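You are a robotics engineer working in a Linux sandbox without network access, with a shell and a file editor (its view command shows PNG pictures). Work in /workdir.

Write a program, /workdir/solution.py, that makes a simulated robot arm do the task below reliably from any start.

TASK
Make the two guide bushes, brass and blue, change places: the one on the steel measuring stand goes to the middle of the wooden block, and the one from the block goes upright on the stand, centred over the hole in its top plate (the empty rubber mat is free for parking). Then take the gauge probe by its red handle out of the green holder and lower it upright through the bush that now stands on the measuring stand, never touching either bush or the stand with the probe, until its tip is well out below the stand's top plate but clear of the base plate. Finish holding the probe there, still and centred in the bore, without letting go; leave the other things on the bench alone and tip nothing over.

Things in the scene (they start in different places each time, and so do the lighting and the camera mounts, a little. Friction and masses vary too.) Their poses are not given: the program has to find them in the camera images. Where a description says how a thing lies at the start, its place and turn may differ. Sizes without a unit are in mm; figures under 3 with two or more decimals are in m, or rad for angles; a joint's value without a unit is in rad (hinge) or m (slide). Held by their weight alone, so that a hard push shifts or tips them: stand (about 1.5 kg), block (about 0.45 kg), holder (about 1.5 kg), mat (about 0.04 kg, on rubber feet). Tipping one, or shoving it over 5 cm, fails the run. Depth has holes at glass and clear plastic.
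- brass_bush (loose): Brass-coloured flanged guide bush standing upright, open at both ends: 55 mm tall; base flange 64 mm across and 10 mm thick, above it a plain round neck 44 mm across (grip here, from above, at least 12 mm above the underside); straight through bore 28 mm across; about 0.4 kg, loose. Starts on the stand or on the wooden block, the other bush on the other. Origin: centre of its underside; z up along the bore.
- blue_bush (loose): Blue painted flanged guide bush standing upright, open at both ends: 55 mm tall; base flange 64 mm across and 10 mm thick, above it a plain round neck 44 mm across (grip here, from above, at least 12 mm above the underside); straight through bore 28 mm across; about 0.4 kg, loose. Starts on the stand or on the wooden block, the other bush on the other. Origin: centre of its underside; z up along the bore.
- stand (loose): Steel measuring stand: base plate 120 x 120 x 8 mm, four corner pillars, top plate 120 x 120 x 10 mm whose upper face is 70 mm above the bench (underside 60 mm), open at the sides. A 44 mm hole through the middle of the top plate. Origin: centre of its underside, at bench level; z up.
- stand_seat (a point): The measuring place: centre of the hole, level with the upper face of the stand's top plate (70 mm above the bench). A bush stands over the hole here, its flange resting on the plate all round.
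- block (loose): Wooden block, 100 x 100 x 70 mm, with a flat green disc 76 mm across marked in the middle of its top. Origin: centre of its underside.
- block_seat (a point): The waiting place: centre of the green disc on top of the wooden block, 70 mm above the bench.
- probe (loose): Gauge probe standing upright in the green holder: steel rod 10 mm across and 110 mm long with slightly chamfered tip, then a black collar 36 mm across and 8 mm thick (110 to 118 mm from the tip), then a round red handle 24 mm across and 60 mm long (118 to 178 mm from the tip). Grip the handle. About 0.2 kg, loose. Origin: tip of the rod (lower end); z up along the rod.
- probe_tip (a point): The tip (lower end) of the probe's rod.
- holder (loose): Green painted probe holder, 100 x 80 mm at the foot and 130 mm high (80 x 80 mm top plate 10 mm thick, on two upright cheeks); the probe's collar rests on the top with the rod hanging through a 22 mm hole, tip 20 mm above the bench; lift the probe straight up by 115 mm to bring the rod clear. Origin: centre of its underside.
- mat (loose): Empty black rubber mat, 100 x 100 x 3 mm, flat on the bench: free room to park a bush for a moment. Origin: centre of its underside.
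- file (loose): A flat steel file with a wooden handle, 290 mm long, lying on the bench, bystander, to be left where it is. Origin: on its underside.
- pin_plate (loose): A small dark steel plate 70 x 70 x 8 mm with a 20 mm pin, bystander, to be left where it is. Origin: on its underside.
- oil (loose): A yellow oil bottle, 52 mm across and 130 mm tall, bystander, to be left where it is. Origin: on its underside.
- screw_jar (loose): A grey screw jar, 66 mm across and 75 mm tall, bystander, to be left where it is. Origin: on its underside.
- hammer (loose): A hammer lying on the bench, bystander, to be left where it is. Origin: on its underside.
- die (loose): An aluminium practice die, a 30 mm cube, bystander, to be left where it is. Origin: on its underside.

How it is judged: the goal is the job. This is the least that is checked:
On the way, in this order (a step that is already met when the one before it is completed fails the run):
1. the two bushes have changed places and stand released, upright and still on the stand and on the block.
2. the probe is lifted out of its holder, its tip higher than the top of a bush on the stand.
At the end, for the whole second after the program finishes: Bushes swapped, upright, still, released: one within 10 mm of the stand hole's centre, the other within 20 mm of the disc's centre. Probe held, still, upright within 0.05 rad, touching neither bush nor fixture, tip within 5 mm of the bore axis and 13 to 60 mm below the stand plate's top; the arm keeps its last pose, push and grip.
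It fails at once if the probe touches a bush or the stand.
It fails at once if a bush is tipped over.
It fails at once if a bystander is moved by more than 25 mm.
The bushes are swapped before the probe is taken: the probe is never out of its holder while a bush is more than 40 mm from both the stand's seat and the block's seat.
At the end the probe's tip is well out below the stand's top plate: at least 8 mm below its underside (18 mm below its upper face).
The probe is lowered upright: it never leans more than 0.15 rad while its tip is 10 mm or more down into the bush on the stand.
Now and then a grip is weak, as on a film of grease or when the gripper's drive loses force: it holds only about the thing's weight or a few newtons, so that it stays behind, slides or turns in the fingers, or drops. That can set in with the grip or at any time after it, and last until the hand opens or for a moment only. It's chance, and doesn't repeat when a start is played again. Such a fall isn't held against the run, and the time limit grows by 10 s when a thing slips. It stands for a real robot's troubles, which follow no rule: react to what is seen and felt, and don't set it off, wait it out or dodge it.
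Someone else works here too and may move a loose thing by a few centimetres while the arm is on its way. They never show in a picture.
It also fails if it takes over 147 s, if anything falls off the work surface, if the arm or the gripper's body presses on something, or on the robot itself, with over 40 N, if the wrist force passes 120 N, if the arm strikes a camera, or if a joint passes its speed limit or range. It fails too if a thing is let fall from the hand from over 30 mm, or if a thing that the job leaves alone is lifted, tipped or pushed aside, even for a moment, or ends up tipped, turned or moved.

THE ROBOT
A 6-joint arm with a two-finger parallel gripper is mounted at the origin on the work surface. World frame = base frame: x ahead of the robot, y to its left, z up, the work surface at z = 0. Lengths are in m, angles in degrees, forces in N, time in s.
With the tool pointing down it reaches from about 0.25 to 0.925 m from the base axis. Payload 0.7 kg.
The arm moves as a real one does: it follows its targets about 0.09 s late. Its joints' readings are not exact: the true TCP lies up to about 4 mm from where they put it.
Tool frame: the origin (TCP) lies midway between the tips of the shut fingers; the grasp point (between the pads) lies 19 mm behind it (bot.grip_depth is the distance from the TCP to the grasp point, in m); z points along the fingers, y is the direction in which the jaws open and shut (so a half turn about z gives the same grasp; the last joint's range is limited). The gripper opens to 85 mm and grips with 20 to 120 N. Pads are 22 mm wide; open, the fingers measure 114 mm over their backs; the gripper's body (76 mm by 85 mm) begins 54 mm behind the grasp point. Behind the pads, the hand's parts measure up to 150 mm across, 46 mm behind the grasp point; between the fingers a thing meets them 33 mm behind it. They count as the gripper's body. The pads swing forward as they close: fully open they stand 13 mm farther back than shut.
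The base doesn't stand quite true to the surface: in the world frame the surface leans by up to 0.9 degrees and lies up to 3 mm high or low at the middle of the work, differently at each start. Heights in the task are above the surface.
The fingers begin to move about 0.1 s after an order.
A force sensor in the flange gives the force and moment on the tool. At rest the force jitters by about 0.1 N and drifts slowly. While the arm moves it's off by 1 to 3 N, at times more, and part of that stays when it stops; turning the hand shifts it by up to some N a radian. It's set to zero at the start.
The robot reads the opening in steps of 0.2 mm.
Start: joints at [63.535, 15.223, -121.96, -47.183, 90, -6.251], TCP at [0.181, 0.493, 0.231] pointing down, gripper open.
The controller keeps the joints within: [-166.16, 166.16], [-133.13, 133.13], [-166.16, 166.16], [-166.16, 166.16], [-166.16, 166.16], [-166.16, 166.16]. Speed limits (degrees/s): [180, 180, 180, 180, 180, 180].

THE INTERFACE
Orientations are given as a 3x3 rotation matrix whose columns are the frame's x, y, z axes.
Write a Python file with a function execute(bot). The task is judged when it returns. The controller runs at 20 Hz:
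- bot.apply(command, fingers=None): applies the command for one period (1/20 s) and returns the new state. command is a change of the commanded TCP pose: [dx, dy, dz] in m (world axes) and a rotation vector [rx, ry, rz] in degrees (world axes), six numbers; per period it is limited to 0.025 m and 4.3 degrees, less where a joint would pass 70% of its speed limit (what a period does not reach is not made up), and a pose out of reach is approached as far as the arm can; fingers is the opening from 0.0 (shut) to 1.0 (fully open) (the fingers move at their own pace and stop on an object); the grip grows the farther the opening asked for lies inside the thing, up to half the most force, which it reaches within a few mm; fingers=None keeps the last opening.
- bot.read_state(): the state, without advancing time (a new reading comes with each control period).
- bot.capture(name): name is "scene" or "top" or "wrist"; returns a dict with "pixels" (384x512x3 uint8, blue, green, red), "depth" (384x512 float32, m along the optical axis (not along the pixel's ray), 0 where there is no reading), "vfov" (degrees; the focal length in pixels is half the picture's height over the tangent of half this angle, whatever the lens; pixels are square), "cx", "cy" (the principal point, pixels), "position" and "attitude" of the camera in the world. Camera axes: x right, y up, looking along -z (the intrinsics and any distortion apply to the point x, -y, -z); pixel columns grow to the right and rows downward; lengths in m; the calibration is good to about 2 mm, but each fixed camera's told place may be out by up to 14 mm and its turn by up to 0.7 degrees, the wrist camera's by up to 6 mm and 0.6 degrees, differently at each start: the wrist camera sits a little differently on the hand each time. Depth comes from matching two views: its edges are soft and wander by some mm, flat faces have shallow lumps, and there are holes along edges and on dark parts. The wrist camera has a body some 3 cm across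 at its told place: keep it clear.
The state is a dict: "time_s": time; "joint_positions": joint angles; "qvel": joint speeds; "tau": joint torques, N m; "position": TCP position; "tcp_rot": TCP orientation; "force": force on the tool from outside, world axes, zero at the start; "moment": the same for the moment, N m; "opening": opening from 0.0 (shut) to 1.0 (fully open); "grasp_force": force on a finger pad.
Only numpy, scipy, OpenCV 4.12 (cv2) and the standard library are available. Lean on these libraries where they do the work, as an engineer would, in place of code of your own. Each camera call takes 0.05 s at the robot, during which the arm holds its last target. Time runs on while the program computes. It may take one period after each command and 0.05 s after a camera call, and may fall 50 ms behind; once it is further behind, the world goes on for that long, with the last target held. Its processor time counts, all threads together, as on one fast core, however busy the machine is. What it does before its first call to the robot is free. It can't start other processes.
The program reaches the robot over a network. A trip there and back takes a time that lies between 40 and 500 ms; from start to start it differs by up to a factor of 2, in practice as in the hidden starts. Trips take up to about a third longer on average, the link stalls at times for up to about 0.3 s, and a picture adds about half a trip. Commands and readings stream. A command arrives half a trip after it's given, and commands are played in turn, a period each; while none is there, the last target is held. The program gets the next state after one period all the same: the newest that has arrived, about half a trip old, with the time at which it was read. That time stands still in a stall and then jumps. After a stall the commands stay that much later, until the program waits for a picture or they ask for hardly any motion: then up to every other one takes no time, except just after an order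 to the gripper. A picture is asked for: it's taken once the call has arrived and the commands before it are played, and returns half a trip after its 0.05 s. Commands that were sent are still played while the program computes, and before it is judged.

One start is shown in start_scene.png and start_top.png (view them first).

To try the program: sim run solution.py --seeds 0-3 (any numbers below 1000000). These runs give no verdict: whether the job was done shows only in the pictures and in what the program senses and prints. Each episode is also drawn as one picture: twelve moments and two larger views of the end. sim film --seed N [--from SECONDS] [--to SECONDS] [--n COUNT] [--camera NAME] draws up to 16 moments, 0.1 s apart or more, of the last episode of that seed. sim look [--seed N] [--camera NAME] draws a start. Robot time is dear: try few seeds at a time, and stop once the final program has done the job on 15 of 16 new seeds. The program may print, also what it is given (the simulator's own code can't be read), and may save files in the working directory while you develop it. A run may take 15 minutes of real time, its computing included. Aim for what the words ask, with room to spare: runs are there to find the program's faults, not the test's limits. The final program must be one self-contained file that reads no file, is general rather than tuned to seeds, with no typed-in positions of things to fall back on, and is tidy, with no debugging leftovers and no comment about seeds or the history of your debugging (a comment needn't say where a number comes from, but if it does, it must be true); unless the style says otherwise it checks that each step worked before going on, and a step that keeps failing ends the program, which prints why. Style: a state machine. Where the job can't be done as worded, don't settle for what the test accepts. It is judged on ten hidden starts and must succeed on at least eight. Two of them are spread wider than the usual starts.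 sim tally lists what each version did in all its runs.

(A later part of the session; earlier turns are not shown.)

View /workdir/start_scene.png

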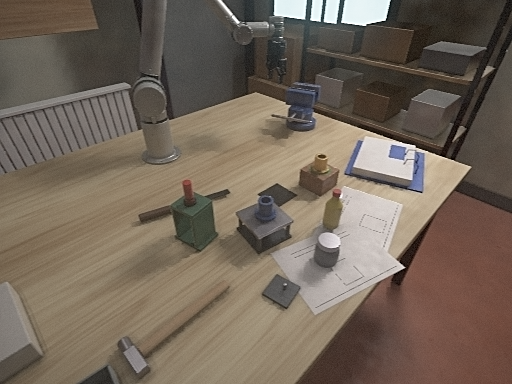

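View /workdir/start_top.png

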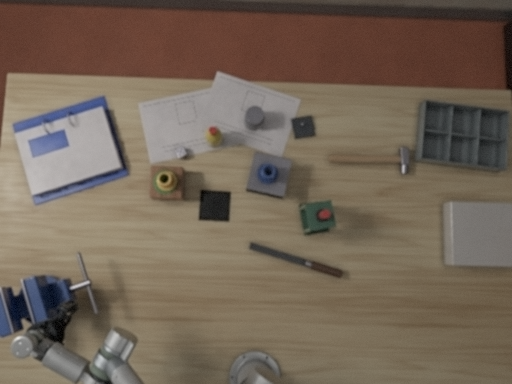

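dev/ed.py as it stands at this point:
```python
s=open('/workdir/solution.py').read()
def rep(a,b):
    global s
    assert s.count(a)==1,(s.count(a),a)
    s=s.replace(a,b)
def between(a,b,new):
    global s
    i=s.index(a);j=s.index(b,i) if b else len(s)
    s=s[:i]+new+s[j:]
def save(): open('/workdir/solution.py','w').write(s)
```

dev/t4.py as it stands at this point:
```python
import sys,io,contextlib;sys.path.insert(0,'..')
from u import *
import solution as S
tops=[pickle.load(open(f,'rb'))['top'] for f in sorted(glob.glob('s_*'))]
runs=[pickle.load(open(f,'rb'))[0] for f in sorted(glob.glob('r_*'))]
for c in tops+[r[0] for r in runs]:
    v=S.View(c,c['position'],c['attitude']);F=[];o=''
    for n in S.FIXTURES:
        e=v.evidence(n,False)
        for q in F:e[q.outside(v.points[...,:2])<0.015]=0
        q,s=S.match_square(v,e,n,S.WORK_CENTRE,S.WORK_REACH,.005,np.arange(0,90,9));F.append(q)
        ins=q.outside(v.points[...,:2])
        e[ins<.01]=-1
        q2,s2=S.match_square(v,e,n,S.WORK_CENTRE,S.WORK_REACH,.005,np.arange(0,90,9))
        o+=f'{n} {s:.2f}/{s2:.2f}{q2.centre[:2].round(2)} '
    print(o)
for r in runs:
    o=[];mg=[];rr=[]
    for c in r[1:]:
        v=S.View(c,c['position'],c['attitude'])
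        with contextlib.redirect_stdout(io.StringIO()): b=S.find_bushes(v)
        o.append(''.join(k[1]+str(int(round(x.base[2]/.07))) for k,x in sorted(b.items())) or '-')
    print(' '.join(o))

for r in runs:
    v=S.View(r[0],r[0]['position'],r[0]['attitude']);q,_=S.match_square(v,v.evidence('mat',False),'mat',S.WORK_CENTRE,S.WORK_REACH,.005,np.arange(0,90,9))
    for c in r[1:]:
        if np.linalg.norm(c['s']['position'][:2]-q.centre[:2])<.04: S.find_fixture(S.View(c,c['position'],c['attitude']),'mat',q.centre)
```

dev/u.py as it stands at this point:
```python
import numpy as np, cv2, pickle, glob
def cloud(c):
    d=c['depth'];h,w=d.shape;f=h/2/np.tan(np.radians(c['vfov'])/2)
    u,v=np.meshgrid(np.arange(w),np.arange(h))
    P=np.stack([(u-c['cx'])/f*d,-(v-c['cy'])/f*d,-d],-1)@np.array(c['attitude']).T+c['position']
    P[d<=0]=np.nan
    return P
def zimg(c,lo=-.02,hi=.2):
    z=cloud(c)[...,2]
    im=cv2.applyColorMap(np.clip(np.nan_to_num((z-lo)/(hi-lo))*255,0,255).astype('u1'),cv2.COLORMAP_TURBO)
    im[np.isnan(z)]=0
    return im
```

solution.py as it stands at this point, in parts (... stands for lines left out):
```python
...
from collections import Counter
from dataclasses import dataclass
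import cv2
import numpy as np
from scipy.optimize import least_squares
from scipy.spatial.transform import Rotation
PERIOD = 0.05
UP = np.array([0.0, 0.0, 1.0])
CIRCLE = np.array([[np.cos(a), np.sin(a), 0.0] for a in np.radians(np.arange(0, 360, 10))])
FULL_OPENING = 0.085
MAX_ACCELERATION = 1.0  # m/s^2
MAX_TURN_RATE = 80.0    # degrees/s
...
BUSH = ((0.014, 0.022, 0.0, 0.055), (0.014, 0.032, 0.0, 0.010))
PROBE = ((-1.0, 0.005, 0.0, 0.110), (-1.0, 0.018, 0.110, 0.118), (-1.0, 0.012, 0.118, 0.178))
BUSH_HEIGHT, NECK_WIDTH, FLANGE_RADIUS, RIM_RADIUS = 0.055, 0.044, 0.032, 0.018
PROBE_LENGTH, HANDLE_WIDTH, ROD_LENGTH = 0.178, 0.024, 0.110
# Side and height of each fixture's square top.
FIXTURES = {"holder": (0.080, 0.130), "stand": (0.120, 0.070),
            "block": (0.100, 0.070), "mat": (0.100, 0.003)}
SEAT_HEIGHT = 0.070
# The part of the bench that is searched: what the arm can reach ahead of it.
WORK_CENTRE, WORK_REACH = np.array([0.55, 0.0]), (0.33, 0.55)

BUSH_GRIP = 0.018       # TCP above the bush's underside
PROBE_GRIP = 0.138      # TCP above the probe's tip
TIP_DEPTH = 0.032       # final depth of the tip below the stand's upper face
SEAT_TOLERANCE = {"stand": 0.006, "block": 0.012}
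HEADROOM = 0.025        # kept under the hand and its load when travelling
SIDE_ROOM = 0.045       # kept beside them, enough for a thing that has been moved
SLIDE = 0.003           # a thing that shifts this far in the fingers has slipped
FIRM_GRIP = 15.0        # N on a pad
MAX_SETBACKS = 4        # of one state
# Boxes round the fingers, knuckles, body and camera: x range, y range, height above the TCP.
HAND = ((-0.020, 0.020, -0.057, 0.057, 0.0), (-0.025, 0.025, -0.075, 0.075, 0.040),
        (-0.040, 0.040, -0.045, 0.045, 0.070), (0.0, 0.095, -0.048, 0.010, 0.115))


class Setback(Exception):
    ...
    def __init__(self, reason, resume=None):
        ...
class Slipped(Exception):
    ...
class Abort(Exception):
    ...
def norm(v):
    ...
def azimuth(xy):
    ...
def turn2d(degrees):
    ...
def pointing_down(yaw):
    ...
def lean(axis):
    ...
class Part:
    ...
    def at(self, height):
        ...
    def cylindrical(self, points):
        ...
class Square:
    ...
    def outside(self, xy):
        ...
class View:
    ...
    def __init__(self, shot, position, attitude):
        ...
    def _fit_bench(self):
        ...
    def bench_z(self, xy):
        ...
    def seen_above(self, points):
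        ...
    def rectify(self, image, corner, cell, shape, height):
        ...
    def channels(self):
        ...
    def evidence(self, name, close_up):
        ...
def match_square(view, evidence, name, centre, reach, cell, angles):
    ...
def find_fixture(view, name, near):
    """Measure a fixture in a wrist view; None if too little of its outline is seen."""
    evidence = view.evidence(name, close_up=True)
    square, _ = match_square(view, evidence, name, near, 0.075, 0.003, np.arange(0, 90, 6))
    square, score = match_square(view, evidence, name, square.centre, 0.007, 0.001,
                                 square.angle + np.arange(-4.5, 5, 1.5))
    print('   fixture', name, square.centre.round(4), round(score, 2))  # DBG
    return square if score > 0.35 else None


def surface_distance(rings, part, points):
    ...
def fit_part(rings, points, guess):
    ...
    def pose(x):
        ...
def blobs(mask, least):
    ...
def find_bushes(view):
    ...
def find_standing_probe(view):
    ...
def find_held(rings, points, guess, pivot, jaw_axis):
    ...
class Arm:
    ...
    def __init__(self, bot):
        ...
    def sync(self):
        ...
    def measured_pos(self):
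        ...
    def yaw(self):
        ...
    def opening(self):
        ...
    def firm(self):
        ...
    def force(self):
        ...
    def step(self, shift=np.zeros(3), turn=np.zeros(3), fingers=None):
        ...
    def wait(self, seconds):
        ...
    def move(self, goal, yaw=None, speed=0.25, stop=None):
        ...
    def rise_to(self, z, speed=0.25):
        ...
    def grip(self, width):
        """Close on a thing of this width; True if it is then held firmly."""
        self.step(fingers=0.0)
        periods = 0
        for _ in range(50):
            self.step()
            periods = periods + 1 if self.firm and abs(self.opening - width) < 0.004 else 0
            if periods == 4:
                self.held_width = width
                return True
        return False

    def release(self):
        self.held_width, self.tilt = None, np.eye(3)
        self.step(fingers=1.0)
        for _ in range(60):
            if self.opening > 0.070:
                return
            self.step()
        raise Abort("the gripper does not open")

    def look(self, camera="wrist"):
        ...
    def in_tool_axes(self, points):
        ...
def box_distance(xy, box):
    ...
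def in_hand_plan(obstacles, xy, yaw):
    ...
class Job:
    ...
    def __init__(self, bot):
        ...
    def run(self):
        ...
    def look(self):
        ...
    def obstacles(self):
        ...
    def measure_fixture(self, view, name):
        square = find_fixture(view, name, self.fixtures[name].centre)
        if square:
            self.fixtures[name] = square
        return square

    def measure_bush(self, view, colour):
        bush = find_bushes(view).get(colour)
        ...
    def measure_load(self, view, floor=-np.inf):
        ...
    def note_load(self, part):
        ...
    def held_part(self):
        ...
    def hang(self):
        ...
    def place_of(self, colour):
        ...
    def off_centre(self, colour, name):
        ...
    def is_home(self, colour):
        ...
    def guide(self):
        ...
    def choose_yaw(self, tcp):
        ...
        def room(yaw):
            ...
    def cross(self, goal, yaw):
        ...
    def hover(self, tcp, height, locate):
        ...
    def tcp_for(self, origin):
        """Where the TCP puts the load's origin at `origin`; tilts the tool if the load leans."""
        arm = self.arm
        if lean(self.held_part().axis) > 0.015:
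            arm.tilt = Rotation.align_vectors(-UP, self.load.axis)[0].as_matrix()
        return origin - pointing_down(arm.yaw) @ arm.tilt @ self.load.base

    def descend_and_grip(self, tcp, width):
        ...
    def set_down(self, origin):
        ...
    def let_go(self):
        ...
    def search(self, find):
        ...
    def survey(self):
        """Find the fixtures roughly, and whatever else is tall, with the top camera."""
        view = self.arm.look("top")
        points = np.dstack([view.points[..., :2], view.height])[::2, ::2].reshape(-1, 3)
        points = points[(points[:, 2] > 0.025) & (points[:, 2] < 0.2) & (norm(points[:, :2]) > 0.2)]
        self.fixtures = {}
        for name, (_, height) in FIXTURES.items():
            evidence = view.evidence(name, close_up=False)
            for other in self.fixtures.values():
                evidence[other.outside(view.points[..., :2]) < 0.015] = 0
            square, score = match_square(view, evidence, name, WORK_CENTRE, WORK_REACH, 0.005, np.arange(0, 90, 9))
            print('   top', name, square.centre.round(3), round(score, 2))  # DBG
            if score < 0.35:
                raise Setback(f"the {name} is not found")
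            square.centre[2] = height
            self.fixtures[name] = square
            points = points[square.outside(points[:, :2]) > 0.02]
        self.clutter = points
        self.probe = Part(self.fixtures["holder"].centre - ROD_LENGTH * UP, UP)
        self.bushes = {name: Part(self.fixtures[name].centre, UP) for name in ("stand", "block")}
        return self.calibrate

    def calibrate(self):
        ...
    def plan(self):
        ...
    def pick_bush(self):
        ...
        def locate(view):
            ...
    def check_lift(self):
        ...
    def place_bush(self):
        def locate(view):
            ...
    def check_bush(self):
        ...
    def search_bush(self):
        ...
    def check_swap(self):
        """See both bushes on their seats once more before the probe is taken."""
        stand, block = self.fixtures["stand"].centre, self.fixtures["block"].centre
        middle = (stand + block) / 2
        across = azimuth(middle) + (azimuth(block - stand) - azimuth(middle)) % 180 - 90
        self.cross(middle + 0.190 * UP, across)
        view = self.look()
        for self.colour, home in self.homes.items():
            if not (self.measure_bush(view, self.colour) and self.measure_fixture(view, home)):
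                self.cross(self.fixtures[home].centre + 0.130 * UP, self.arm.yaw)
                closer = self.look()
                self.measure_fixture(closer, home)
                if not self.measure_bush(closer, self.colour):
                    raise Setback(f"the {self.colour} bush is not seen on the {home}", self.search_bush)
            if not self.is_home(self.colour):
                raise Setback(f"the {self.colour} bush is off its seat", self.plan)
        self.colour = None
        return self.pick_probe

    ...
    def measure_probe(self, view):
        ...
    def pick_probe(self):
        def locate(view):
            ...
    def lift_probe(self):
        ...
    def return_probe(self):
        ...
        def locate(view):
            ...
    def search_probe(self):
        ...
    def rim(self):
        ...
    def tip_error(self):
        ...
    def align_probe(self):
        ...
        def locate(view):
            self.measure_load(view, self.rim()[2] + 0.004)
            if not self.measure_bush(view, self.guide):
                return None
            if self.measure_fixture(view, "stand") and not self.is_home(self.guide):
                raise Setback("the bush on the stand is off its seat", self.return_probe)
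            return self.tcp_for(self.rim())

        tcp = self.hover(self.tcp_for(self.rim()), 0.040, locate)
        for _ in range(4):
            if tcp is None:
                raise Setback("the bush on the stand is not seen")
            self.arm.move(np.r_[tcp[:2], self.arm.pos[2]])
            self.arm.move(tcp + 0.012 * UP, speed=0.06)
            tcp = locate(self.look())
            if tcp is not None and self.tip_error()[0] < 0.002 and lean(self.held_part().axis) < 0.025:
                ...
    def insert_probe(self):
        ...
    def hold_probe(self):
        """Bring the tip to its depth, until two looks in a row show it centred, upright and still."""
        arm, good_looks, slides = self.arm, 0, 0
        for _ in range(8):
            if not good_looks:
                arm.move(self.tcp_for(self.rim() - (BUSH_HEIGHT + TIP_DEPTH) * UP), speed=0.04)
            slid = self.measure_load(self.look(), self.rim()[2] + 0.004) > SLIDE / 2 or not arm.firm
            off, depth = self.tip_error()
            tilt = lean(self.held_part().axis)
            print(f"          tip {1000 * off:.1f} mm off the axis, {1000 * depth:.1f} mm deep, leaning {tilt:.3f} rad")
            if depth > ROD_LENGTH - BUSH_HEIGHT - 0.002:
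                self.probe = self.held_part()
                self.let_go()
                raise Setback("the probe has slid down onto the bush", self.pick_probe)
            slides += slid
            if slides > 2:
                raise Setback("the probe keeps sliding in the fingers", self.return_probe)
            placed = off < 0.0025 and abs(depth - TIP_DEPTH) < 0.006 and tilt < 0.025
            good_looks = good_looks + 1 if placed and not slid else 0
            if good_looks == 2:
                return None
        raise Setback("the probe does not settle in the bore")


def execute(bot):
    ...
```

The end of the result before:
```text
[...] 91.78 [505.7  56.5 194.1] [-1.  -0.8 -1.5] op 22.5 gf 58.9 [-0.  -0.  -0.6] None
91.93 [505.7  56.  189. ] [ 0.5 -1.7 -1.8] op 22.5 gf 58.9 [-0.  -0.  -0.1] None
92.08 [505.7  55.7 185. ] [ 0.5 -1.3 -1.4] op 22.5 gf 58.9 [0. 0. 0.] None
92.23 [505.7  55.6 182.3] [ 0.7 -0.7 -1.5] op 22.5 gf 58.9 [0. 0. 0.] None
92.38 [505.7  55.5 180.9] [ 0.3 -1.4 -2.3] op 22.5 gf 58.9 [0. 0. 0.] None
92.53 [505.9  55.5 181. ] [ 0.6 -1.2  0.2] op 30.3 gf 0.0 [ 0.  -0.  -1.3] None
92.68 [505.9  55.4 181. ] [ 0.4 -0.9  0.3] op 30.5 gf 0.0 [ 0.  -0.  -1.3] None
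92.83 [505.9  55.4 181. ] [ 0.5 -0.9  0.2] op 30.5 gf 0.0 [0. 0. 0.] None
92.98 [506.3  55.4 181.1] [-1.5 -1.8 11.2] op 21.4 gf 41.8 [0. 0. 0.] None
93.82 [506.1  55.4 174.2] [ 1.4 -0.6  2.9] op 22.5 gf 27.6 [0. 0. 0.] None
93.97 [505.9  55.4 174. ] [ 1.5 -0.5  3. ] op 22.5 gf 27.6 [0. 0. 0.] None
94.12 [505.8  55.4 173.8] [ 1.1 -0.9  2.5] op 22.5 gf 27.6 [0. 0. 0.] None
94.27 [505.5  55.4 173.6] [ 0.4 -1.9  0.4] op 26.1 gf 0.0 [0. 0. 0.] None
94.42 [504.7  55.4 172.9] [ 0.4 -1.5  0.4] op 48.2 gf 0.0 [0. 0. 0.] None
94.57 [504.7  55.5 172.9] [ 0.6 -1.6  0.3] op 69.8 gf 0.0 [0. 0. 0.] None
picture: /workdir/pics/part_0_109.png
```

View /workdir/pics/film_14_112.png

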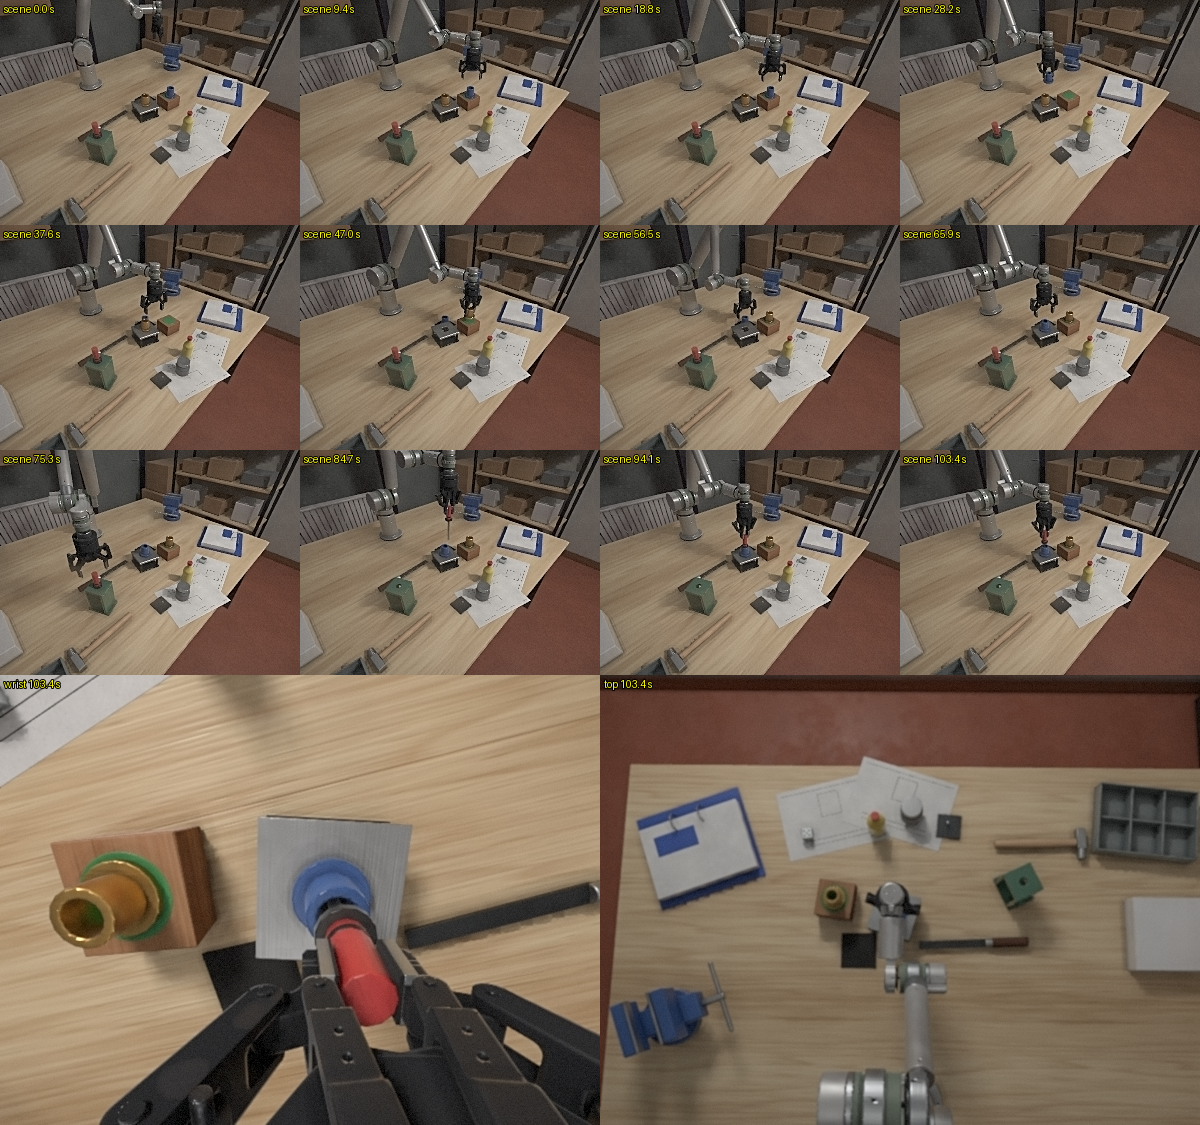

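```bash
cd /workdir; cp solution.py dev/sol_dbg.py; sed -i '/# DBG$/d' solution.py; PYTHONPATH=dev python3 - <<'E'
from ed import *
rep('FIRM_GRIP = 15.0 ','FIRM_GRIP = 35.0 ')
rep('(0.33, 0.55)','(0.33, 0.62)')
between('        periods = 0\n','    def release','''        for _ in range(50):
            if self.opening < width + 0.004:
                break
            self.step()
        self.wait(0.25)
        if self.firm and abs(self.opening - width) < 0.004:
            self.held_width = width
        return self.held_width is not None

''')
rep('lean(self.held_part().axis) > 0.015','lean(self.held_part().axis) > 0.02')
rep('''abs(depth - TIP_DEPTH) < 0.006 and tilt < 0.025''','''abs(depth - TIP_DEPTH) < 0.006 and tilt < 0.03''')
rep('''< 0.002 and lean(self.held_part().axis) < 0.025''','''< 0.002 and lean(self.held_part().axis) < 0.03''')
rep('''        if square:
            self.fixtures[name] = square
''','''        if square:
            shift = norm(square.centre - self.fixtures[name].centre)
            if shift > 0.02:
                print(f"          the {name} is {1000 * shift:.0f} mm from where it was expected")
            self.fixtures[name] = square
''')
rep('''        for self.colour, home in self.homes.items():
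            if not (self.measure_bush(view, self.colour) and''','''        for colour, home in self.homes.items():
            self.colour = colour
            if not (self.measure_bush(view, colour) and''')
rep('''                if not self.measure_bush(closer, self.colour):
                    raise Setback(f"the {self.colour} bush is not seen on the {home}", self.search_bush)
            if not self.is_home(self.colour):
                raise Setback(f"the {self.colour} bush is off its seat", self.plan)''','''                if not self.measure_bush(closer, colour):
                    raise Setback(f"the {colour} bush is not seen on the {home}", self.search_bush)
            if not self.is_home(colour):
                raise Setback(f"the {colour} bush is off its seat", self.plan)''')
rep('''        self.bushes = {name: Part(''','''        # Until their colours have been seen, the bushes go by the names of their fixtures.
        self.bushes = {name: Part(''')
rep('''    """Measure a fixture in a wrist view;''','''    """Measure a fixture in a wrist view;''')
save()
E
cd dev; python3 t4.py | head -11; python3 - <<'E'
import sys;sys.path.insert(0,'..')
from u import *
import solution as S
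class B:
    grip_depth=.0187
    def __init__(s,c):s.c=c
    def read_state(s):return s.c['s']
    def apply(s,*a):return s.c['s']
    def capture(s,n):return s.c
ims=[]
for f in sorted(glob.glob('r_*'))[1:7]:
    c=pickle.load(open(f,'rb'))[0][-4];j=S.Job(B(c));v=j.look();b=min(S.find_bushes(v).values(),key=lambda b:S.norm(b.base[:2]-j.arm.pos[:2]))
    j.load=S.Part(np.array([0,0,.138]),-S.UP);j.measure_load(v,b.base[2]+.059);p=j.held_part()
    print(j.load.base.round(4),(p.base-b.at(.055)).round(4))
    im=cv2.resize(c['pixels'],None,fx=6,fy=6,interpolation=cv2.INTER_CUBIC)
    for W,col in ((p.base+.005*S.CIRCLE,(0,0,255)),(p.at(.118)+.018*S.CIRCLE,(0,255,255)),(b.at(.055)+.014*S.CIRCLE,(0,255,0))):
        u,w,k=v.lens@v.attitude.T@(W-v.position).T
        for x,y in zip(u/k,w/k):cv2.circle(im,(int(x*6+3),int(y*6+3)),1,col,-1)
    ims.append(im[900:1400,1500:2000])
cv2.imwrite('../m.png',np.vstack([np.hstack(ims[:3]),np.hstack(ims[3:])]))
E
cat ../solution.py
```

View /workdir/m.png

```text
holder 0.55/0.21[0.22 0.55] stand 0.72/0.35[ 0.42 -0.21] block 0.77/0.34[0.74 0.05] mat 0.84/0.37[ 0.27 -0.32] 
holder 0.53/0.18[0.3  0.53] stand 0.61/0.37[ 0.48 -0.62] block 0.83/0.39[ 0.49 -0.62] mat 0.82/0.49[ 0.73 -0.54] 
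holder 0.64/0.18[0.22 0.54] stand 0.69/0.31[0.5 0.2] block 0.75/0.33[0.76 0.  ] mat 0.79/0.44[ 0.81 -0.09] 
holder 0.55/0.22[0.26 0.62] stand 0.68/0.29[0.44 0.23] block 0.78/0.36[ 0.48 -0.25] mat 0.80/0.40[ 0.77 -0.13] 
holder 0.64/0.20[0.22 0.54] stand 0.68/0.33[ 0.43 -0.22] block 0.73/0.35[ 0.79 -0.07] mat 0.80/0.46[ 0.84 -0.57] 
holder 0.59/0.19[0.76 0.2 ] stand 0.71/0.30[0.56 0.22] block 0.76/0.34[ 0.76 -0.02] mat 0.79/0.49[ 0.85 -0.57] 
holder 0.60/0.19[0.36 0.19] stand 0.73/0.37[0.47 0.36] block 0.73/0.35[ 0.82 -0.07] mat 0.85/0.41[ 0.72 -0.15] 
holder 0.68/0.19[0.23 0.62] stand 0.82/0.31[0.53 0.24] block 0.77/0.34[0.72 0.06] mat 0.84/0.42[ 0.8  -0.12] 
holder 0.62/0.21[0.34 0.54] stand 0.65/0.35[0.56 0.4 ] block 0.72/0.34[ 0.55 -0.27] mat 0.77/0.46[ 0.75 -0.56] 
holder 0.63/0.23[0.26 0.61] stand 0.78/0.34[ 0.6  -0.21] block 0.93/0.36[ 0.82 -0.07] mat 0.91/0.42[ 0.74 -0.22] 
holder 0.58/0.20[0.76 0.16] stand 0.74/0.33[0.56 0.24] block 0.81/0.40[ 0.51 -0.62] mat 0.83/0.46[ 0.73 -0.57] 
[0.0022 0.0033 0.1377] [ 0.0001 -0.0016  0.0115]
[-0.0043 -0.0012  0.1379] [-0.0019  0.0015  0.0111]
[-0.0036 -0.0016  0.1371] [-0.0001  0.001   0.0126]
[-0.0026  0.0012  0.1382] [ 0.0012 -0.0013  0.0115]
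[-0.0013  0.0032  0.1385] [0.     0.0003 0.0115]
[-0.0007  0.0066  0.1383] [0.0006 0.0004 0.0121]
"""Swap the two guide bushes, then hold the gauge probe through the one on the stand.

The top camera gives the rough layout. Everything the hand works on is measured
again with the wrist camera just before it is touched, and so is the thing in the
hand, so that the camera's mounting error drops out of their difference.
Lengths are in m, yaws in degrees. After calibration all poses are in the bench
frame: the base frame turned so that z is normal to the bench.
"""
from collections import Counter
from dataclasses import dataclass

import cv2
import numpy as np
from scipy.optimize import least_squares
from scipy.spatial.transform import Rotation

PERIOD = 0.05
UP = np.array([0.0, 0.0, 1.0])
CIRCLE = np.array([[np.cos(a), np.sin(a), 0.0] for a in np.radians(np.arange(0, 360, 10))])
FULL_OPENING = 0.085
MAX_ACCELERATION = 1.0  # m/s^2
MAX_TURN_RATE = 80.0    # degrees/s

# Turned parts, as rings (inner radius, outer radius, bottom, top) about their axis.
BUSH = ((0.014, 0.022, 0.0, 0.055), (0.014, 0.032, 0.0, 0.010))
PROBE = ((-1.0, 0.005, 0.0, 0.110), (-1.0, 0.018, 0.110, 0.118), (-1.0, 0.012, 0.118, 0.178))
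BUSH_HEIGHT, NECK_WIDTH, FLANGE_RADIUS, RIM_RADIUS = 0.055, 0.044, 0.032, 0.018
PROBE_LENGTH, HANDLE_WIDTH, ROD_LENGTH = 0.178, 0.024, 0.110
# Side and height of each fixture's square top.
FIXTURES = {"holder": (0.080, 0.130), "stand": (0.120, 0.070),
            "block": (0.100, 0.070), "mat": (0.100, 0.003)}
SEAT_HEIGHT = 0.070
# The part of the bench that is searched: what the arm can reach ahead of it.
WORK_CENTRE, WORK_REACH = np.array([0.55, 0.0]), (0.33, 0.62)

BUSH_GRIP = 0.018       # TCP above the bush's underside
PROBE_GRIP = 0.138      # TCP above the probe's tip
TIP_DEPTH = 0.032       # final depth of the tip below the stand's upper face
SEAT_TOLERANCE = {"stand": 0.006, "block": 0.012}
HEADROOM = 0.025        # kept under the hand and its load when travelling
SIDE_ROOM = 0.045       # kept beside them, enough for a thing that has been moved
SLIDE = 0.003           # a thing that shifts this far in the fingers has slipped
FIRM_GRIP = 35.0        # N on a pad
MAX_SETBACKS = 4        # of one state
# Boxes round the fingers, knuckles, body and camera: x range, y range, height above the TCP.
HAND = ((-0.020, 0.020, -0.057, 0.057, 0.0), (-0.025, 0.025, -0.075, 0.075, 0.040),
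        (-0.040, 0.040, -0.045, 0.045, 0.070), (0.0, 0.095, -0.048, 0.010, 0.115))


class Setback(Exception):
    """A step did not work; `resume` is the state that deals with it."""

    def __init__(self, reason, resume=None):
        super().__init__(reason)
        self.resume = resume


class Slipped(Exception):
    """The fingers report that the grip has failed."""


class Abort(Exception):
    """The job cannot go on."""


def norm(v):
    return np.linalg.norm(v, axis=-1)


def azimuth(xy):
    return np.degrees(np.arctan2(xy[1], xy[0]))


def turn2d(degrees):
    c, s = np.cos(np.radians(degrees)), np.sin(np.radians(degrees))
    return np.array([[c, -s], [s, c]])


def pointing_down(yaw):
    return Rotation.from_euler("xz", [180, yaw], degrees=True).as_matrix()


def lean(axis):
    return np.arctan2(norm(axis[:2]), axis[2])


# ---------------------------------------------------------------- perception

@dataclass
class Part:
    """Pose of a bush or the probe: its origin and the direction of its axis."""
    base: np.ndarray
    axis: np.ndarray

    def at(self, height):
        return self.base + height * self.axis

    def cylindrical(self, points):
        """Distance of points from the axis, and their height along it."""
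        offset = points - self.base
        z = offset @ self.axis
        return norm(offset - z[..., None] * self.axis), z


@dataclass
class Square:
    """The top of a fixture."""
    centre: np.ndarray
    angle: float
    side: float

    def outside(self, xy):
        """How far points lie outside the square (negative inside)."""
        return np.abs((xy - self.centre[:2]) @ turn2d(self.angle)).max(axis=-1) - self.side / 2


class View:
    """A picture with its points, and their heights above the bench plane seen in it."""

    def __init__(self, shot, position, attitude):
        self.pixels, self.position, self.attitude = shot["pixels"], position, attitude
        depth = np.where(shot["depth"] > 0, shot["depth"], np.nan).astype(np.float32)
        rows, cols = depth.shape
        focal = rows / 2 / np.tan(np.radians(shot["vfov"]) / 2)
        self.lens = np.array([[focal, 0, -shot["cx"]], [0, -focal, -shot["cy"]], [0, 0, -1.0]])
        u, v = np.meshgrid(np.arange(cols, dtype=np.float32), np.arange(rows, dtype=np.float32))
        self.points = cv2.transform(cv2.merge([u * depth, v * depth, depth]),
                                    np.c_[attitude @ np.linalg.inv(self.lens), position])
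        self.plane = self._fit_bench()
        self.height = self.points @ np.r_[-self.plane[:2], 1].astype(np.float32) - np.float32(self.plane[2])

    def _fit_bench(self):
        points = self.points[::6, ::6].reshape(-1, 3).astype(float)
        points = points[np.abs(points[:, 2]) < 0.05]
        if len(points) < 100:
            raise Setback("the bench is not in view")
        design = np.c_[points[:, :2], np.ones(len(points))]
        plane = np.array([0, 0, np.percentile(points[:, 2], 35)])
        for share in (60, 60, 60, 60, 65):
            error = np.abs(design @ plane - points[:, 2])
            keep = error <= np.percentile(error, share)
            plane = np.linalg.lstsq(design[keep], points[keep, 2], rcond=None)[0]
        return plane

    def bench_z(self, xy):
        return self.plane[:2] @ xy[:2] + self.plane[2]

    def seen_above(self, points):
        """How far the surface that the picture shows at each point's pixel lies above the point."""
        u, v, w = (self.lens @ self.attitude.T @ (points - self.position).T).astype(np.float32)
        seen = cv2.remap(self.points, u / w, v / w, cv2.INTER_NEAREST, borderValue=(np.nan,) * 3)
        return seen.reshape(-1, 3)[:, 2] - points[:, 2]

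    def rectify(self, image, corner, cell, shape, height):
        """Resample an image on a grid (rows along y) that lies `height` above the bench."""
        grid = np.c_[cell * np.array([1, 0, self.plane[0]]), cell * np.array([0, 1, self.plane[1]]),
                     np.r_[corner, self.bench_z(corner) + height] - self.position]
        return cv2.warpPerspective(image, self.lens @ self.attitude.T @ grid, shape,
                                   flags=cv2.INTER_LINEAR | cv2.WARP_INVERSE_MAP)

    def channels(self):
        """Smoothed blue, green and red."""
        return cv2.split(cv2.blur(self.pixels, (3, 3)).astype(np.float32))

    def evidence(self, name, close_up):
        """+1 where a pixel could show the fixture's top, -1 where not, 0 where that is hidden."""
        level, tolerance = FIXTURES[name][1], 0.004 if close_up else 0.02
        on = np.abs(self.height - level) < tolerance
        unhidden = self.height < level + tolerance
        blue, green, _ = self.channels()
        if name == "holder":
            on &= green > blue
        elif name == "mat" and close_up:
            raised = cv2.medianBlur(np.nan_to_num(self.height), 5) > 0.6 * level
            on &= raised | (green < 0.4 * np.median(green[on]))
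        elif name == "mat":
            on &= green < 0.58 * np.median(green[on])
            unhidden = np.isfinite(self.height)
        return 2 * on.astype(np.float32) - unhidden


def match_square(view, evidence, name, centre, reach, cell, angles):
    """Best place for a fixture's outline within `reach` of `centre`, and the share of it that fits."""
    side, level = FIXTURES[name]
    half = int((side / 2 + 0.010) * 1.42 / cell) + 1
    steps = (np.broadcast_to(reach, 2) / cell).astype(int)
    corner = centre[:2] - (steps + half) * cell
    plan = view.rectify(evidence, corner, cell, tuple(int(n) for n in 2 * (steps + half) + 1), level)
    offsets = np.dstack(np.meshgrid(*[np.arange(-half, half + 1) * cell] * 2))
    best = (-1.0, None, None)
    for angle in angles:
        out = Square(np.zeros(3), angle, side).outside(offsets)
        kernel = np.clip(-2 * out / cell, -1, 1) * ((out > -0.014) & (out < 0.010))
        scores = cv2.matchTemplate(plan, (kernel / np.abs(kernel).sum()).astype(np.float32), cv2.TM_CCORR)
        _, score, _, where = cv2.minMaxLoc(scores)
        if score > best[0]:
            best = (score, corner + (np.array(where) + half) * cell, angle)
    score, xy, angle = best
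    return Square(np.r_[xy, view.bench_z(xy) + level], angle, side), score


def find_fixture(view, name, near):
    """Measure a fixture in a wrist view; None if too little of its outline is seen."""
    evidence = view.evidence(name, close_up=True)
    square, _ = match_square(view, evidence, name, near, 0.075, 0.003, np.arange(0, 90, 6))
    square, score = match_square(view, evidence, name, square.centre, 0.007, 0.001,
                                 square.angle + np.arange(-4.5, 5, 1.5))
    return square if score > 0.35 else None


def surface_distance(rings, part, points):
    r, z = part.cylindrical(points)
    distances = []
    for inner, outer, bottom, top in rings:
        a, b = np.maximum(inner - r, r - outer), np.maximum(bottom - z, z - top)
        distances.append(np.hypot(np.maximum(a, 0), np.maximum(b, 0)) + np.minimum(np.maximum(a, b), 0))
    return np.min(distances, axis=0)


def fit_part(rings, points, guess):
    """Fit a turned part to points; returns its pose and the share of points on its surface."""
    points = points[::len(points) // 1200 + 1].astype(float)
    top = max(ring[3] for ring in rings)

    def pose(x):
        axis = guess.axis + np.r_[x[3:], 0] / top
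        axis = axis / norm(axis)
        return Part(guess.at(top) + x[:3] - top * axis, axis)

    x = np.zeros(5)
    for scale in (0.002, 0.0007):
        fit = least_squares(lambda x: surface_distance(rings, pose(x), points), x, loss="cauchy",
                            f_scale=scale, x_scale=0.01, max_nfev=15, xtol=1e-3, ftol=1e-4)
        x = fit.x
    return pose(x), np.mean(np.abs(fit.fun) < 0.0015)


def blobs(mask, least):
    """Masks of the connected regions with at least so many pixels, largest first."""
    closed = cv2.morphologyEx(mask.astype(np.uint8), cv2.MORPH_CLOSE, np.ones((3, 3), np.uint8))
    _, labels, stats, _ = cv2.connectedComponentsWithStats(closed)
    areas = stats[1:, cv2.CC_STAT_AREA]
    return [mask & (labels == i + 1) for i in np.argsort(-areas) if areas[i] >= least]


def find_bushes(view):
    """The upright bushes in a wrist view, by colour: rims at a bush's height above a seat or the bench."""
    found = []
    for level in (0.010, 0.002, SEAT_HEIGHT):
        for rim in blobs(np.abs(view.height - level - BUSH_HEIGHT) < 0.005, 150):
            points = view.points[rim].astype(float)
            if np.ptp(points[:, :2], axis=0).max() > 0.07:
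                continue
            xy = least_squares(lambda c: norm(points[:, :2] - c) - RIM_RADIUS, points[:, :2].mean(axis=0),
                               x_scale=0.01, max_nfev=10).x
            guess = Part(np.r_[xy, np.median(points[:, 2]) - BUSH_HEIGHT], UP)
            round_rim = view.seen_above(guess.at(BUSH_HEIGHT) + RIM_RADIUS * CIRCLE)
            in_bore = view.seen_above(guess.at(BUSH_HEIGHT) + 0.008 * CIRCLE)
            if np.mean(np.abs(round_rim) < 0.003) < 0.5 or np.mean(np.abs(in_bore) < 0.003) > 0.3:
                continue
            near = view.points[(view.height > level + 0.006) & (view.height < level + 0.062)]
            bush, share = fit_part(BUSH, near[norm(near[:, :2] - xy) < 0.035], guess)
            blue, _, red = np.median(view.pixels[rim], axis=0)
            if share > 0.6 and lean(bush.axis) < 0.2:
                found.append((share, "blue" if blue > red else "brass", bush))
    return {colour: bush for _, colour, bush in sorted(found, key=lambda entry: entry[0])}


def find_standing_probe(view):
    """The probe hanging in the holder or in a bush, found by the top of its red handle."""
    blue, green, red = view.channels()
    for handle in blobs((red > 1.3 * np.maximum(blue, green) + 5) & (view.height > 0.150), 100):
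        points = view.points[handle]
        top = np.percentile(points[:, 2], 80)
        xy = points[points[:, 2] > top - 0.003, :2].mean(axis=0)
        near = view.points[np.abs(view.points[..., 2] - top + 0.030) < 0.034]
        probe, share = fit_part(PROBE, near[norm(near[:, :2] - xy) < 0.020],
                                Part(np.r_[xy, top - PROBE_LENGTH], UP))
        if share > 0.5 and lean(probe.axis) < 0.15:
            return probe
    return None


def find_held(rings, points, guess, pivot, jaw_axis):
    """Fit a held part that may have slid down or turned about the jaws' axis since `guess`."""
    if len(points) < 1000:
        return None
    sample = points[::len(points) // 300 + 1]
    turns = Rotation.from_rotvec(np.outer(np.arange(-0.4, 0.41, 0.08), jaw_axis)).as_matrix()
    starts = [Part(pivot + turn @ (guess.at(-drop) - pivot), turn @ guess.axis)
              for turn in turns for drop in np.arange(-0.009, 0.040, 0.003)]
    start = min(starts, key=lambda p: np.minimum(np.abs(surface_distance(rings, p, sample)), 0.004).sum())
    points = points[np.abs(surface_distance(rings, start, points)) < 0.007]
    if len(points) < 1000:
        return None
    part, share = fit_part(rings, points, start)
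< truncated lines 314-626 >
...etback("the fingers met something on the way down")
        if not arm.grip(width):
            arm.release()
            arm.move(above)
            raise Setback("the grip is not firm")

    def set_down(self, origin):
        """Lower the load until its origin is all but at `origin`, or it bears, and let go."""
        arm = self.arm
        landing, rest = self.tcp_for(origin) + 0.0007 * UP, arm.force[2]
        if arm.pos[2] > landing[2] + HEADROOM + 0.005:
            arm.move(landing + HEADROOM * UP, speed=0.1)
        arm.move(landing, speed=0.02, stop=lambda: arm.force[2] - rest > 8)
        arm.wait(0.2)
        self.let_go()

    def let_go(self):
        self.arm.release()
        self.load = None

    def search(self, find):
        """Look from above round the place where the load was lost, until `find(view)` succeeds."""
        arm = self.arm
        spot = arm.measured_pos
        self.let_go()
        height = self.fixtures["stand"].centre[2] + 0.190
        for outward, sideways in ((-0.03, 0), (-0.15, 0), (-0.03, 0.15), (-0.03, -0.15)):
            xy = turn2d(azimuth(spot)) @ (max(norm(spot[:2]) + outward, 0.35), sideways)
            self.cross(np.r_[xy, height], azimuth(spot))
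            if find(self.look()):
                return True
        return False

    # ---- states: finding the things

    def survey(self):
        """Find the fixtures roughly, and whatever else is tall, with the top camera."""
        view = self.arm.look("top")
        points = np.dstack([view.points[..., :2], view.height])[::2, ::2].reshape(-1, 3)
        points = points[(points[:, 2] > 0.025) & (points[:, 2] < 0.2) & (norm(points[:, :2]) > 0.2)]
        self.fixtures = {}
        for name, (_, height) in FIXTURES.items():
            evidence = view.evidence(name, close_up=False)
            for other in self.fixtures.values():
                evidence[other.outside(view.points[..., :2]) < 0.015] = 0
            square, score = match_square(view, evidence, name, WORK_CENTRE, WORK_REACH, 0.005, np.arange(0, 90, 9))
            if score < 0.35:
                raise Setback(f"the {name} is not found")
            square.centre[2] = height
            self.fixtures[name] = square
            points = points[square.outside(points[:, :2]) > 0.02]
        self.clutter = points
        self.probe = Part(self.fixtures["holder"].centre - ROD_LENGTH * UP, UP)
        # Until their colours have been seen, the bushes go by the names of their fixtures.
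        self.bushes = {name: Part(self.fixtures[name].centre, UP) for name in ("stand", "block")}
        return self.calibrate

    def calibrate(self):
        """See the bush on the block from three yaws; solve for the camera's mount and the bench's lean."""
        arm = self.arm
        base = self.bushes["block"].base
        designs, slopes, rims, cameras = [], [], [], []
        turns = [70, 0, -70] if arm.yaw > azimuth(base) else [-70, 0, 70]
        for yaw in azimuth(base) + np.array(turns):
            self.cross(base + 0.100 * UP, yaw)
            view = self.look()
            seen = find_bushes(view)
            colour = min(seen, key=lambda c: norm(seen[c].base - base), default=None)
            if colour is None or norm(seen[colour].base - base) > 0.09:
                raise Setback("no bush is seen on the block")
            self.bushes["block"], base = seen[colour], seen[colour].base
            designs.append(np.c_[np.eye(2), -arm.rot[:2, :2]])
            slopes.append(-view.plane[:2])
            rims.append(seen[colour].at(BUSH_HEIGHT))
            cameras.append((view.position, arm.rot))
        # The bench's normal and the rim both appear as a true value less an error that turns with the tool.
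        design = np.vstack(designs)
        normal, tilt = np.linalg.lstsq(design, np.hstack(slopes), rcond=None)[0].reshape(2, 2)
        turn = Rotation.from_rotvec(np.cross(-UP, np.r_[tilt, 0])).as_matrix()
        rims = np.array([p + rot @ turn @ rot.T @ (rim - p) for rim, (p, rot) in zip(rims, cameras)])
        solution = np.linalg.lstsq(design, rims[:, :2].ravel(), rcond=None)[0]
        misfit = np.abs(design @ solution - rims[:, :2].ravel()).max()
        if misfit > 0.0015 or norm(solution[2:]) > 0.012:
            raise Setback("the views disagree; the bush may have been moved")
        arm.camera_turn, arm.camera_shift = turn, np.r_[solution[2:], 0]
        arm.frame = Rotation.from_rotvec(np.cross(UP, np.r_[normal, 0])).as_matrix()
        arm.sync()

        # The survey's heights were above the bench; put them into the bench frame.
        base = arm.frame.T @ np.r_[solution[:2], rims[:, 2].mean()] - BUSH_HEIGHT * UP
        level = (base[2] - SEAT_HEIGHT) * UP
        self.clutter, self.nearby = self.clutter + level, self.nearby @ arm.frame
        for fixture in self.fixtures.values():
            fixture.centre = fixture.centre + level
        self.probe.base = self.probe.base + level
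        self.fixtures["block"].centre = base
        other = "brass" if colour == "blue" else "blue"
        self.homes = {colour: "stand", other: "block"}
        self.bushes = {colour: Part(base, UP), other: Part(self.fixtures["stand"].centre, UP)}
        return self.plan

    # ---- states: the bushes

    def plan(self):
        """Move a bush whose home is free; if neither's is, park one on the mat."""
        astray = [colour for colour in self.homes if not self.is_home(colour)]
        if not astray:
            return self.check_swap
        self.colour, self.target = astray[0], "mat"
        for colour in astray:
            if all(self.place_of(other) != self.homes[colour] for other in self.homes if other != colour):
                self.colour, self.target = colour, self.homes[colour]
        return self.pick_bush

    def pick_bush(self):
        place = self.place_of(self.colour)

        def locate(view):
            bush = self.measure_bush(view, self.colour)
            if place:
                self.measure_fixture(view, place)
            return bush.at(BUSH_GRIP) if bush else None

        tcp = self.hover(self.bushes[self.colour].at(BUSH_GRIP), 0.065, locate)
        if tcp is None:
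            raise Setback(f"the {self.colour} bush is not where it was", self.search_bush)
        self.descend_and_grip(tcp, NECK_WIDTH)
        self.note_load(self.bushes[self.colour])
        self.arm.move(tcp + HEADROOM * UP, speed=0.1)
        return self.check_lift

    def check_lift(self):
        """See that the lifted bush has come along; if not, put it back for a new grip."""
        seat = self.bushes[self.colour].base
        if self.measure_load(self.look(), seat[2] + 0.004) > SLIDE or not self.arm.firm:
            self.set_down(seat)
            raise Setback("the bush slid in the fingers", self.pick_bush)
        del self.bushes[self.colour]
        return self.place_bush

    def place_bush(self):
        def locate(view):
            self.measure_load(view, self.fixtures[self.target].centre[2] + 0.006)
            seat = self.measure_fixture(view, self.target)
            return self.tcp_for(seat.centre) if seat else None

        if self.hover(self.tcp_for(self.fixtures[self.target].centre), HEADROOM, locate) is None:
            raise Setback(f"the {self.target} is not where it was")
        seat = self.fixtures[self.target].centre
        self.set_down(seat)
        self.bushes[self.colour] = Part(seat, UP)
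        return self.check_bush

    def check_bush(self):
        """See where the released bush stands on its fixture."""
        self.arm.rise_to(self.bushes[self.colour].base[2] + BUSH_HEIGHT + HEADROOM)
        view = self.look()
        if not self.measure_bush(view, self.colour):
            raise Setback(f"the {self.colour} bush is not seen upright", self.search_bush)
        self.measure_fixture(view, self.target)
        print(f"          {self.colour} bush on the {self.target}, "
              f"{1000 * self.off_centre(self.colour, self.target):.1f} mm off centre")
        if self.target != "mat" and not self.is_home(self.colour):
            raise Setback("the bush is off centre", self.plan)
        return self.plan

    def search_bush(self):
        if not self.search(lambda view: self.measure_bush(view, self.colour)):
            raise Abort(f"the {self.colour} bush is not found standing upright")
        return self.plan

    def check_swap(self):
        """See both bushes on their seats once more before the probe is taken."""
        stand, block = self.fixtures["stand"].centre, self.fixtures["block"].centre
        middle = (stand + block) / 2
        across = azimuth(middle) + (azimuth(block - stand) - azimuth(middle)) % 180 - 90
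        self.cross(middle + 0.190 * UP, across)
        view = self.look()
        for colour, home in self.homes.items():
            self.colour = colour
            if not (self.measure_bush(view, colour) and self.measure_fixture(view, home)):
                self.cross(self.fixtures[home].centre + 0.130 * UP, self.arm.yaw)
                closer = self.look()
                self.measure_fixture(closer, home)
                if not self.measure_bush(closer, colour):
                    raise Setback(f"the {colour} bush is not seen on the {home}", self.search_bush)
            if not self.is_home(colour):
                raise Setback(f"the {colour} bush is off its seat", self.plan)
        self.colour = None
        return self.pick_probe

    # ---- states: the probe

    def measure_probe(self, view):
        probe = find_standing_probe(view)
        if probe:
            self.probe = probe
        return probe

    def pick_probe(self):
        def locate(view):
            self.measure_fixture(view, "holder")
            return self.probe.at(PROBE_GRIP) if self.measure_probe(view) else None

        tcp = self.hover(self.probe.at(PROBE_GRIP), 0.070, locate)
        if tcp is None:
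            raise Setback("the probe is not where it was", self.search_probe)
        self.descend_and_grip(tcp, HANDLE_WIDTH)
        self.note_load(self.probe)
        self.probe = None
        fell_into_bush = self.fixtures["stand"].outside(tcp[:2]) < 0
        return self.hold_probe if fell_into_bush else self.lift_probe

    def lift_probe(self):
        """Draw the probe out in two stages; if it slides, it goes back for a new grip."""
        arm, top = self.arm, self.fixtures["holder"].centre[2]
        for tip_z in (top - ROD_LENGTH + HEADROOM, top + HEADROOM):
            arm.rise_to(tip_z + self.hang(), speed=0.15)
            if self.measure_load(self.look(), top + 0.004) > SLIDE or not arm.firm:
                raise Setback("the probe slid in the fingers", self.return_probe)
        return self.align_probe

    def return_probe(self):
        """Hang the probe back in its holder."""
        def locate(view):
            self.measure_load(view, self.fixtures["holder"].centre[2] + 0.004)
            top = self.measure_fixture(view, "holder")
            return self.tcp_for(top.centre) if top else None

        tip, top = self.held_part().base, self.fixtures["holder"].centre
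        if norm(tip[:2] - top[:2]) > 0.02 or tip[2] > top[2]:
            if self.hover(self.tcp_for(top), HEADROOM, locate) is None:
                raise Setback("the holder is not where it was")
            tip = self.fixtures["holder"].centre
        self.probe = Part(np.r_[tip[:2], self.fixtures["holder"].centre[2] - ROD_LENGTH], UP)
        self.set_down(self.probe.base)
        return self.pick_probe if all(map(self.is_home, self.homes)) else self.plan

    def search_probe(self):
        if not self.search(self.measure_probe):
            raise Abort("the probe is not found standing upright")
        return self.pick_probe

    def rim(self):
        return self.bushes[self.guide].at(BUSH_HEIGHT)

    def tip_error(self):
        """The tip's distance from the bore's axis, and its depth below the stand's upper face."""
        tip = self.held_part().base
        return norm(tip[:2] - self.rim()[:2]), self.rim()[2] - BUSH_HEIGHT - tip[2]

    def align_probe(self):
        """Bring the tip upright to just above the middle of the bore."""
        def locate(view):
            self.measure_load(view, self.rim()[2] + 0.004)
            if not self.measure_bush(view, self.guide):
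                return None
            if self.measure_fixture(view, "stand") and not self.is_home(self.guide):
                raise Setback("the bush on the stand is off its seat", self.return_probe)
            return self.tcp_for(self.rim())

        tcp = self.hover(self.tcp_for(self.rim()), 0.040, locate)
        for _ in range(4):
            if tcp is None:
                raise Setback("the bush on the stand is not seen")
            self.arm.move(np.r_[tcp[:2], self.arm.pos[2]])
            self.arm.move(tcp + 0.012 * UP, speed=0.06)
            tcp = locate(self.look())
            if tcp is not None and self.tip_error()[0] < 0.002 and lean(self.held_part().axis) < 0.03:
                return self.insert_probe
        raise Setback("the tip does not settle over the bore")

    def insert_probe(self):
        """Lower the probe half way, and see that it is still in line."""
        self.arm.move(self.tcp_for(self.rim() - 0.035 * UP), speed=0.05)
        self.measure_load(self.look(), self.rim()[2] + 0.004)
        if self.tip_error()[0] > 0.005 or lean(self.held_part().axis) > 0.06:
            raise Setback("the probe is out of line in the bore", self.align_probe)
        return self.hold_probe

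    def hold_probe(self):
        """Bring the tip to its depth, until two looks in a row show it centred, upright and still."""
        arm, good_looks, slides = self.arm, 0, 0
        for _ in range(8):
            if not good_looks:
                arm.move(self.tcp_for(self.rim() - (BUSH_HEIGHT + TIP_DEPTH) * UP), speed=0.04)
            slid = self.measure_load(self.look(), self.rim()[2] + 0.004) > SLIDE / 2 or not arm.firm
            off, depth = self.tip_error()
            tilt = lean(self.held_part().axis)
            print(f"          tip {1000 * off:.1f} mm off the axis, {1000 * depth:.1f} mm deep, leaning {tilt:.3f} rad")
            if depth > ROD_LENGTH - BUSH_HEIGHT - 0.002:
                self.probe = self.held_part()
                self.let_go()
                raise Setback("the probe has slid down onto the bush", self.pick_probe)
            slides += slid
            if slides > 2:
                raise Setback("the probe keeps sliding in the fingers", self.return_probe)
            placed = off < 0.0025 and abs(depth - TIP_DEPTH) < 0.006 and tilt < 0.03
            good_looks = good_looks + 1 if placed and not slid else 0
            if good_looks == 2:
                return None
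        raise Setback("the probe does not settle in the bore")


def execute(bot):
    try:
        Job(bot).run()
        print("Done: bushes swapped, probe held in the bore.")
    except Abort as reason:
        print(f"Stopped: {reason}")
```

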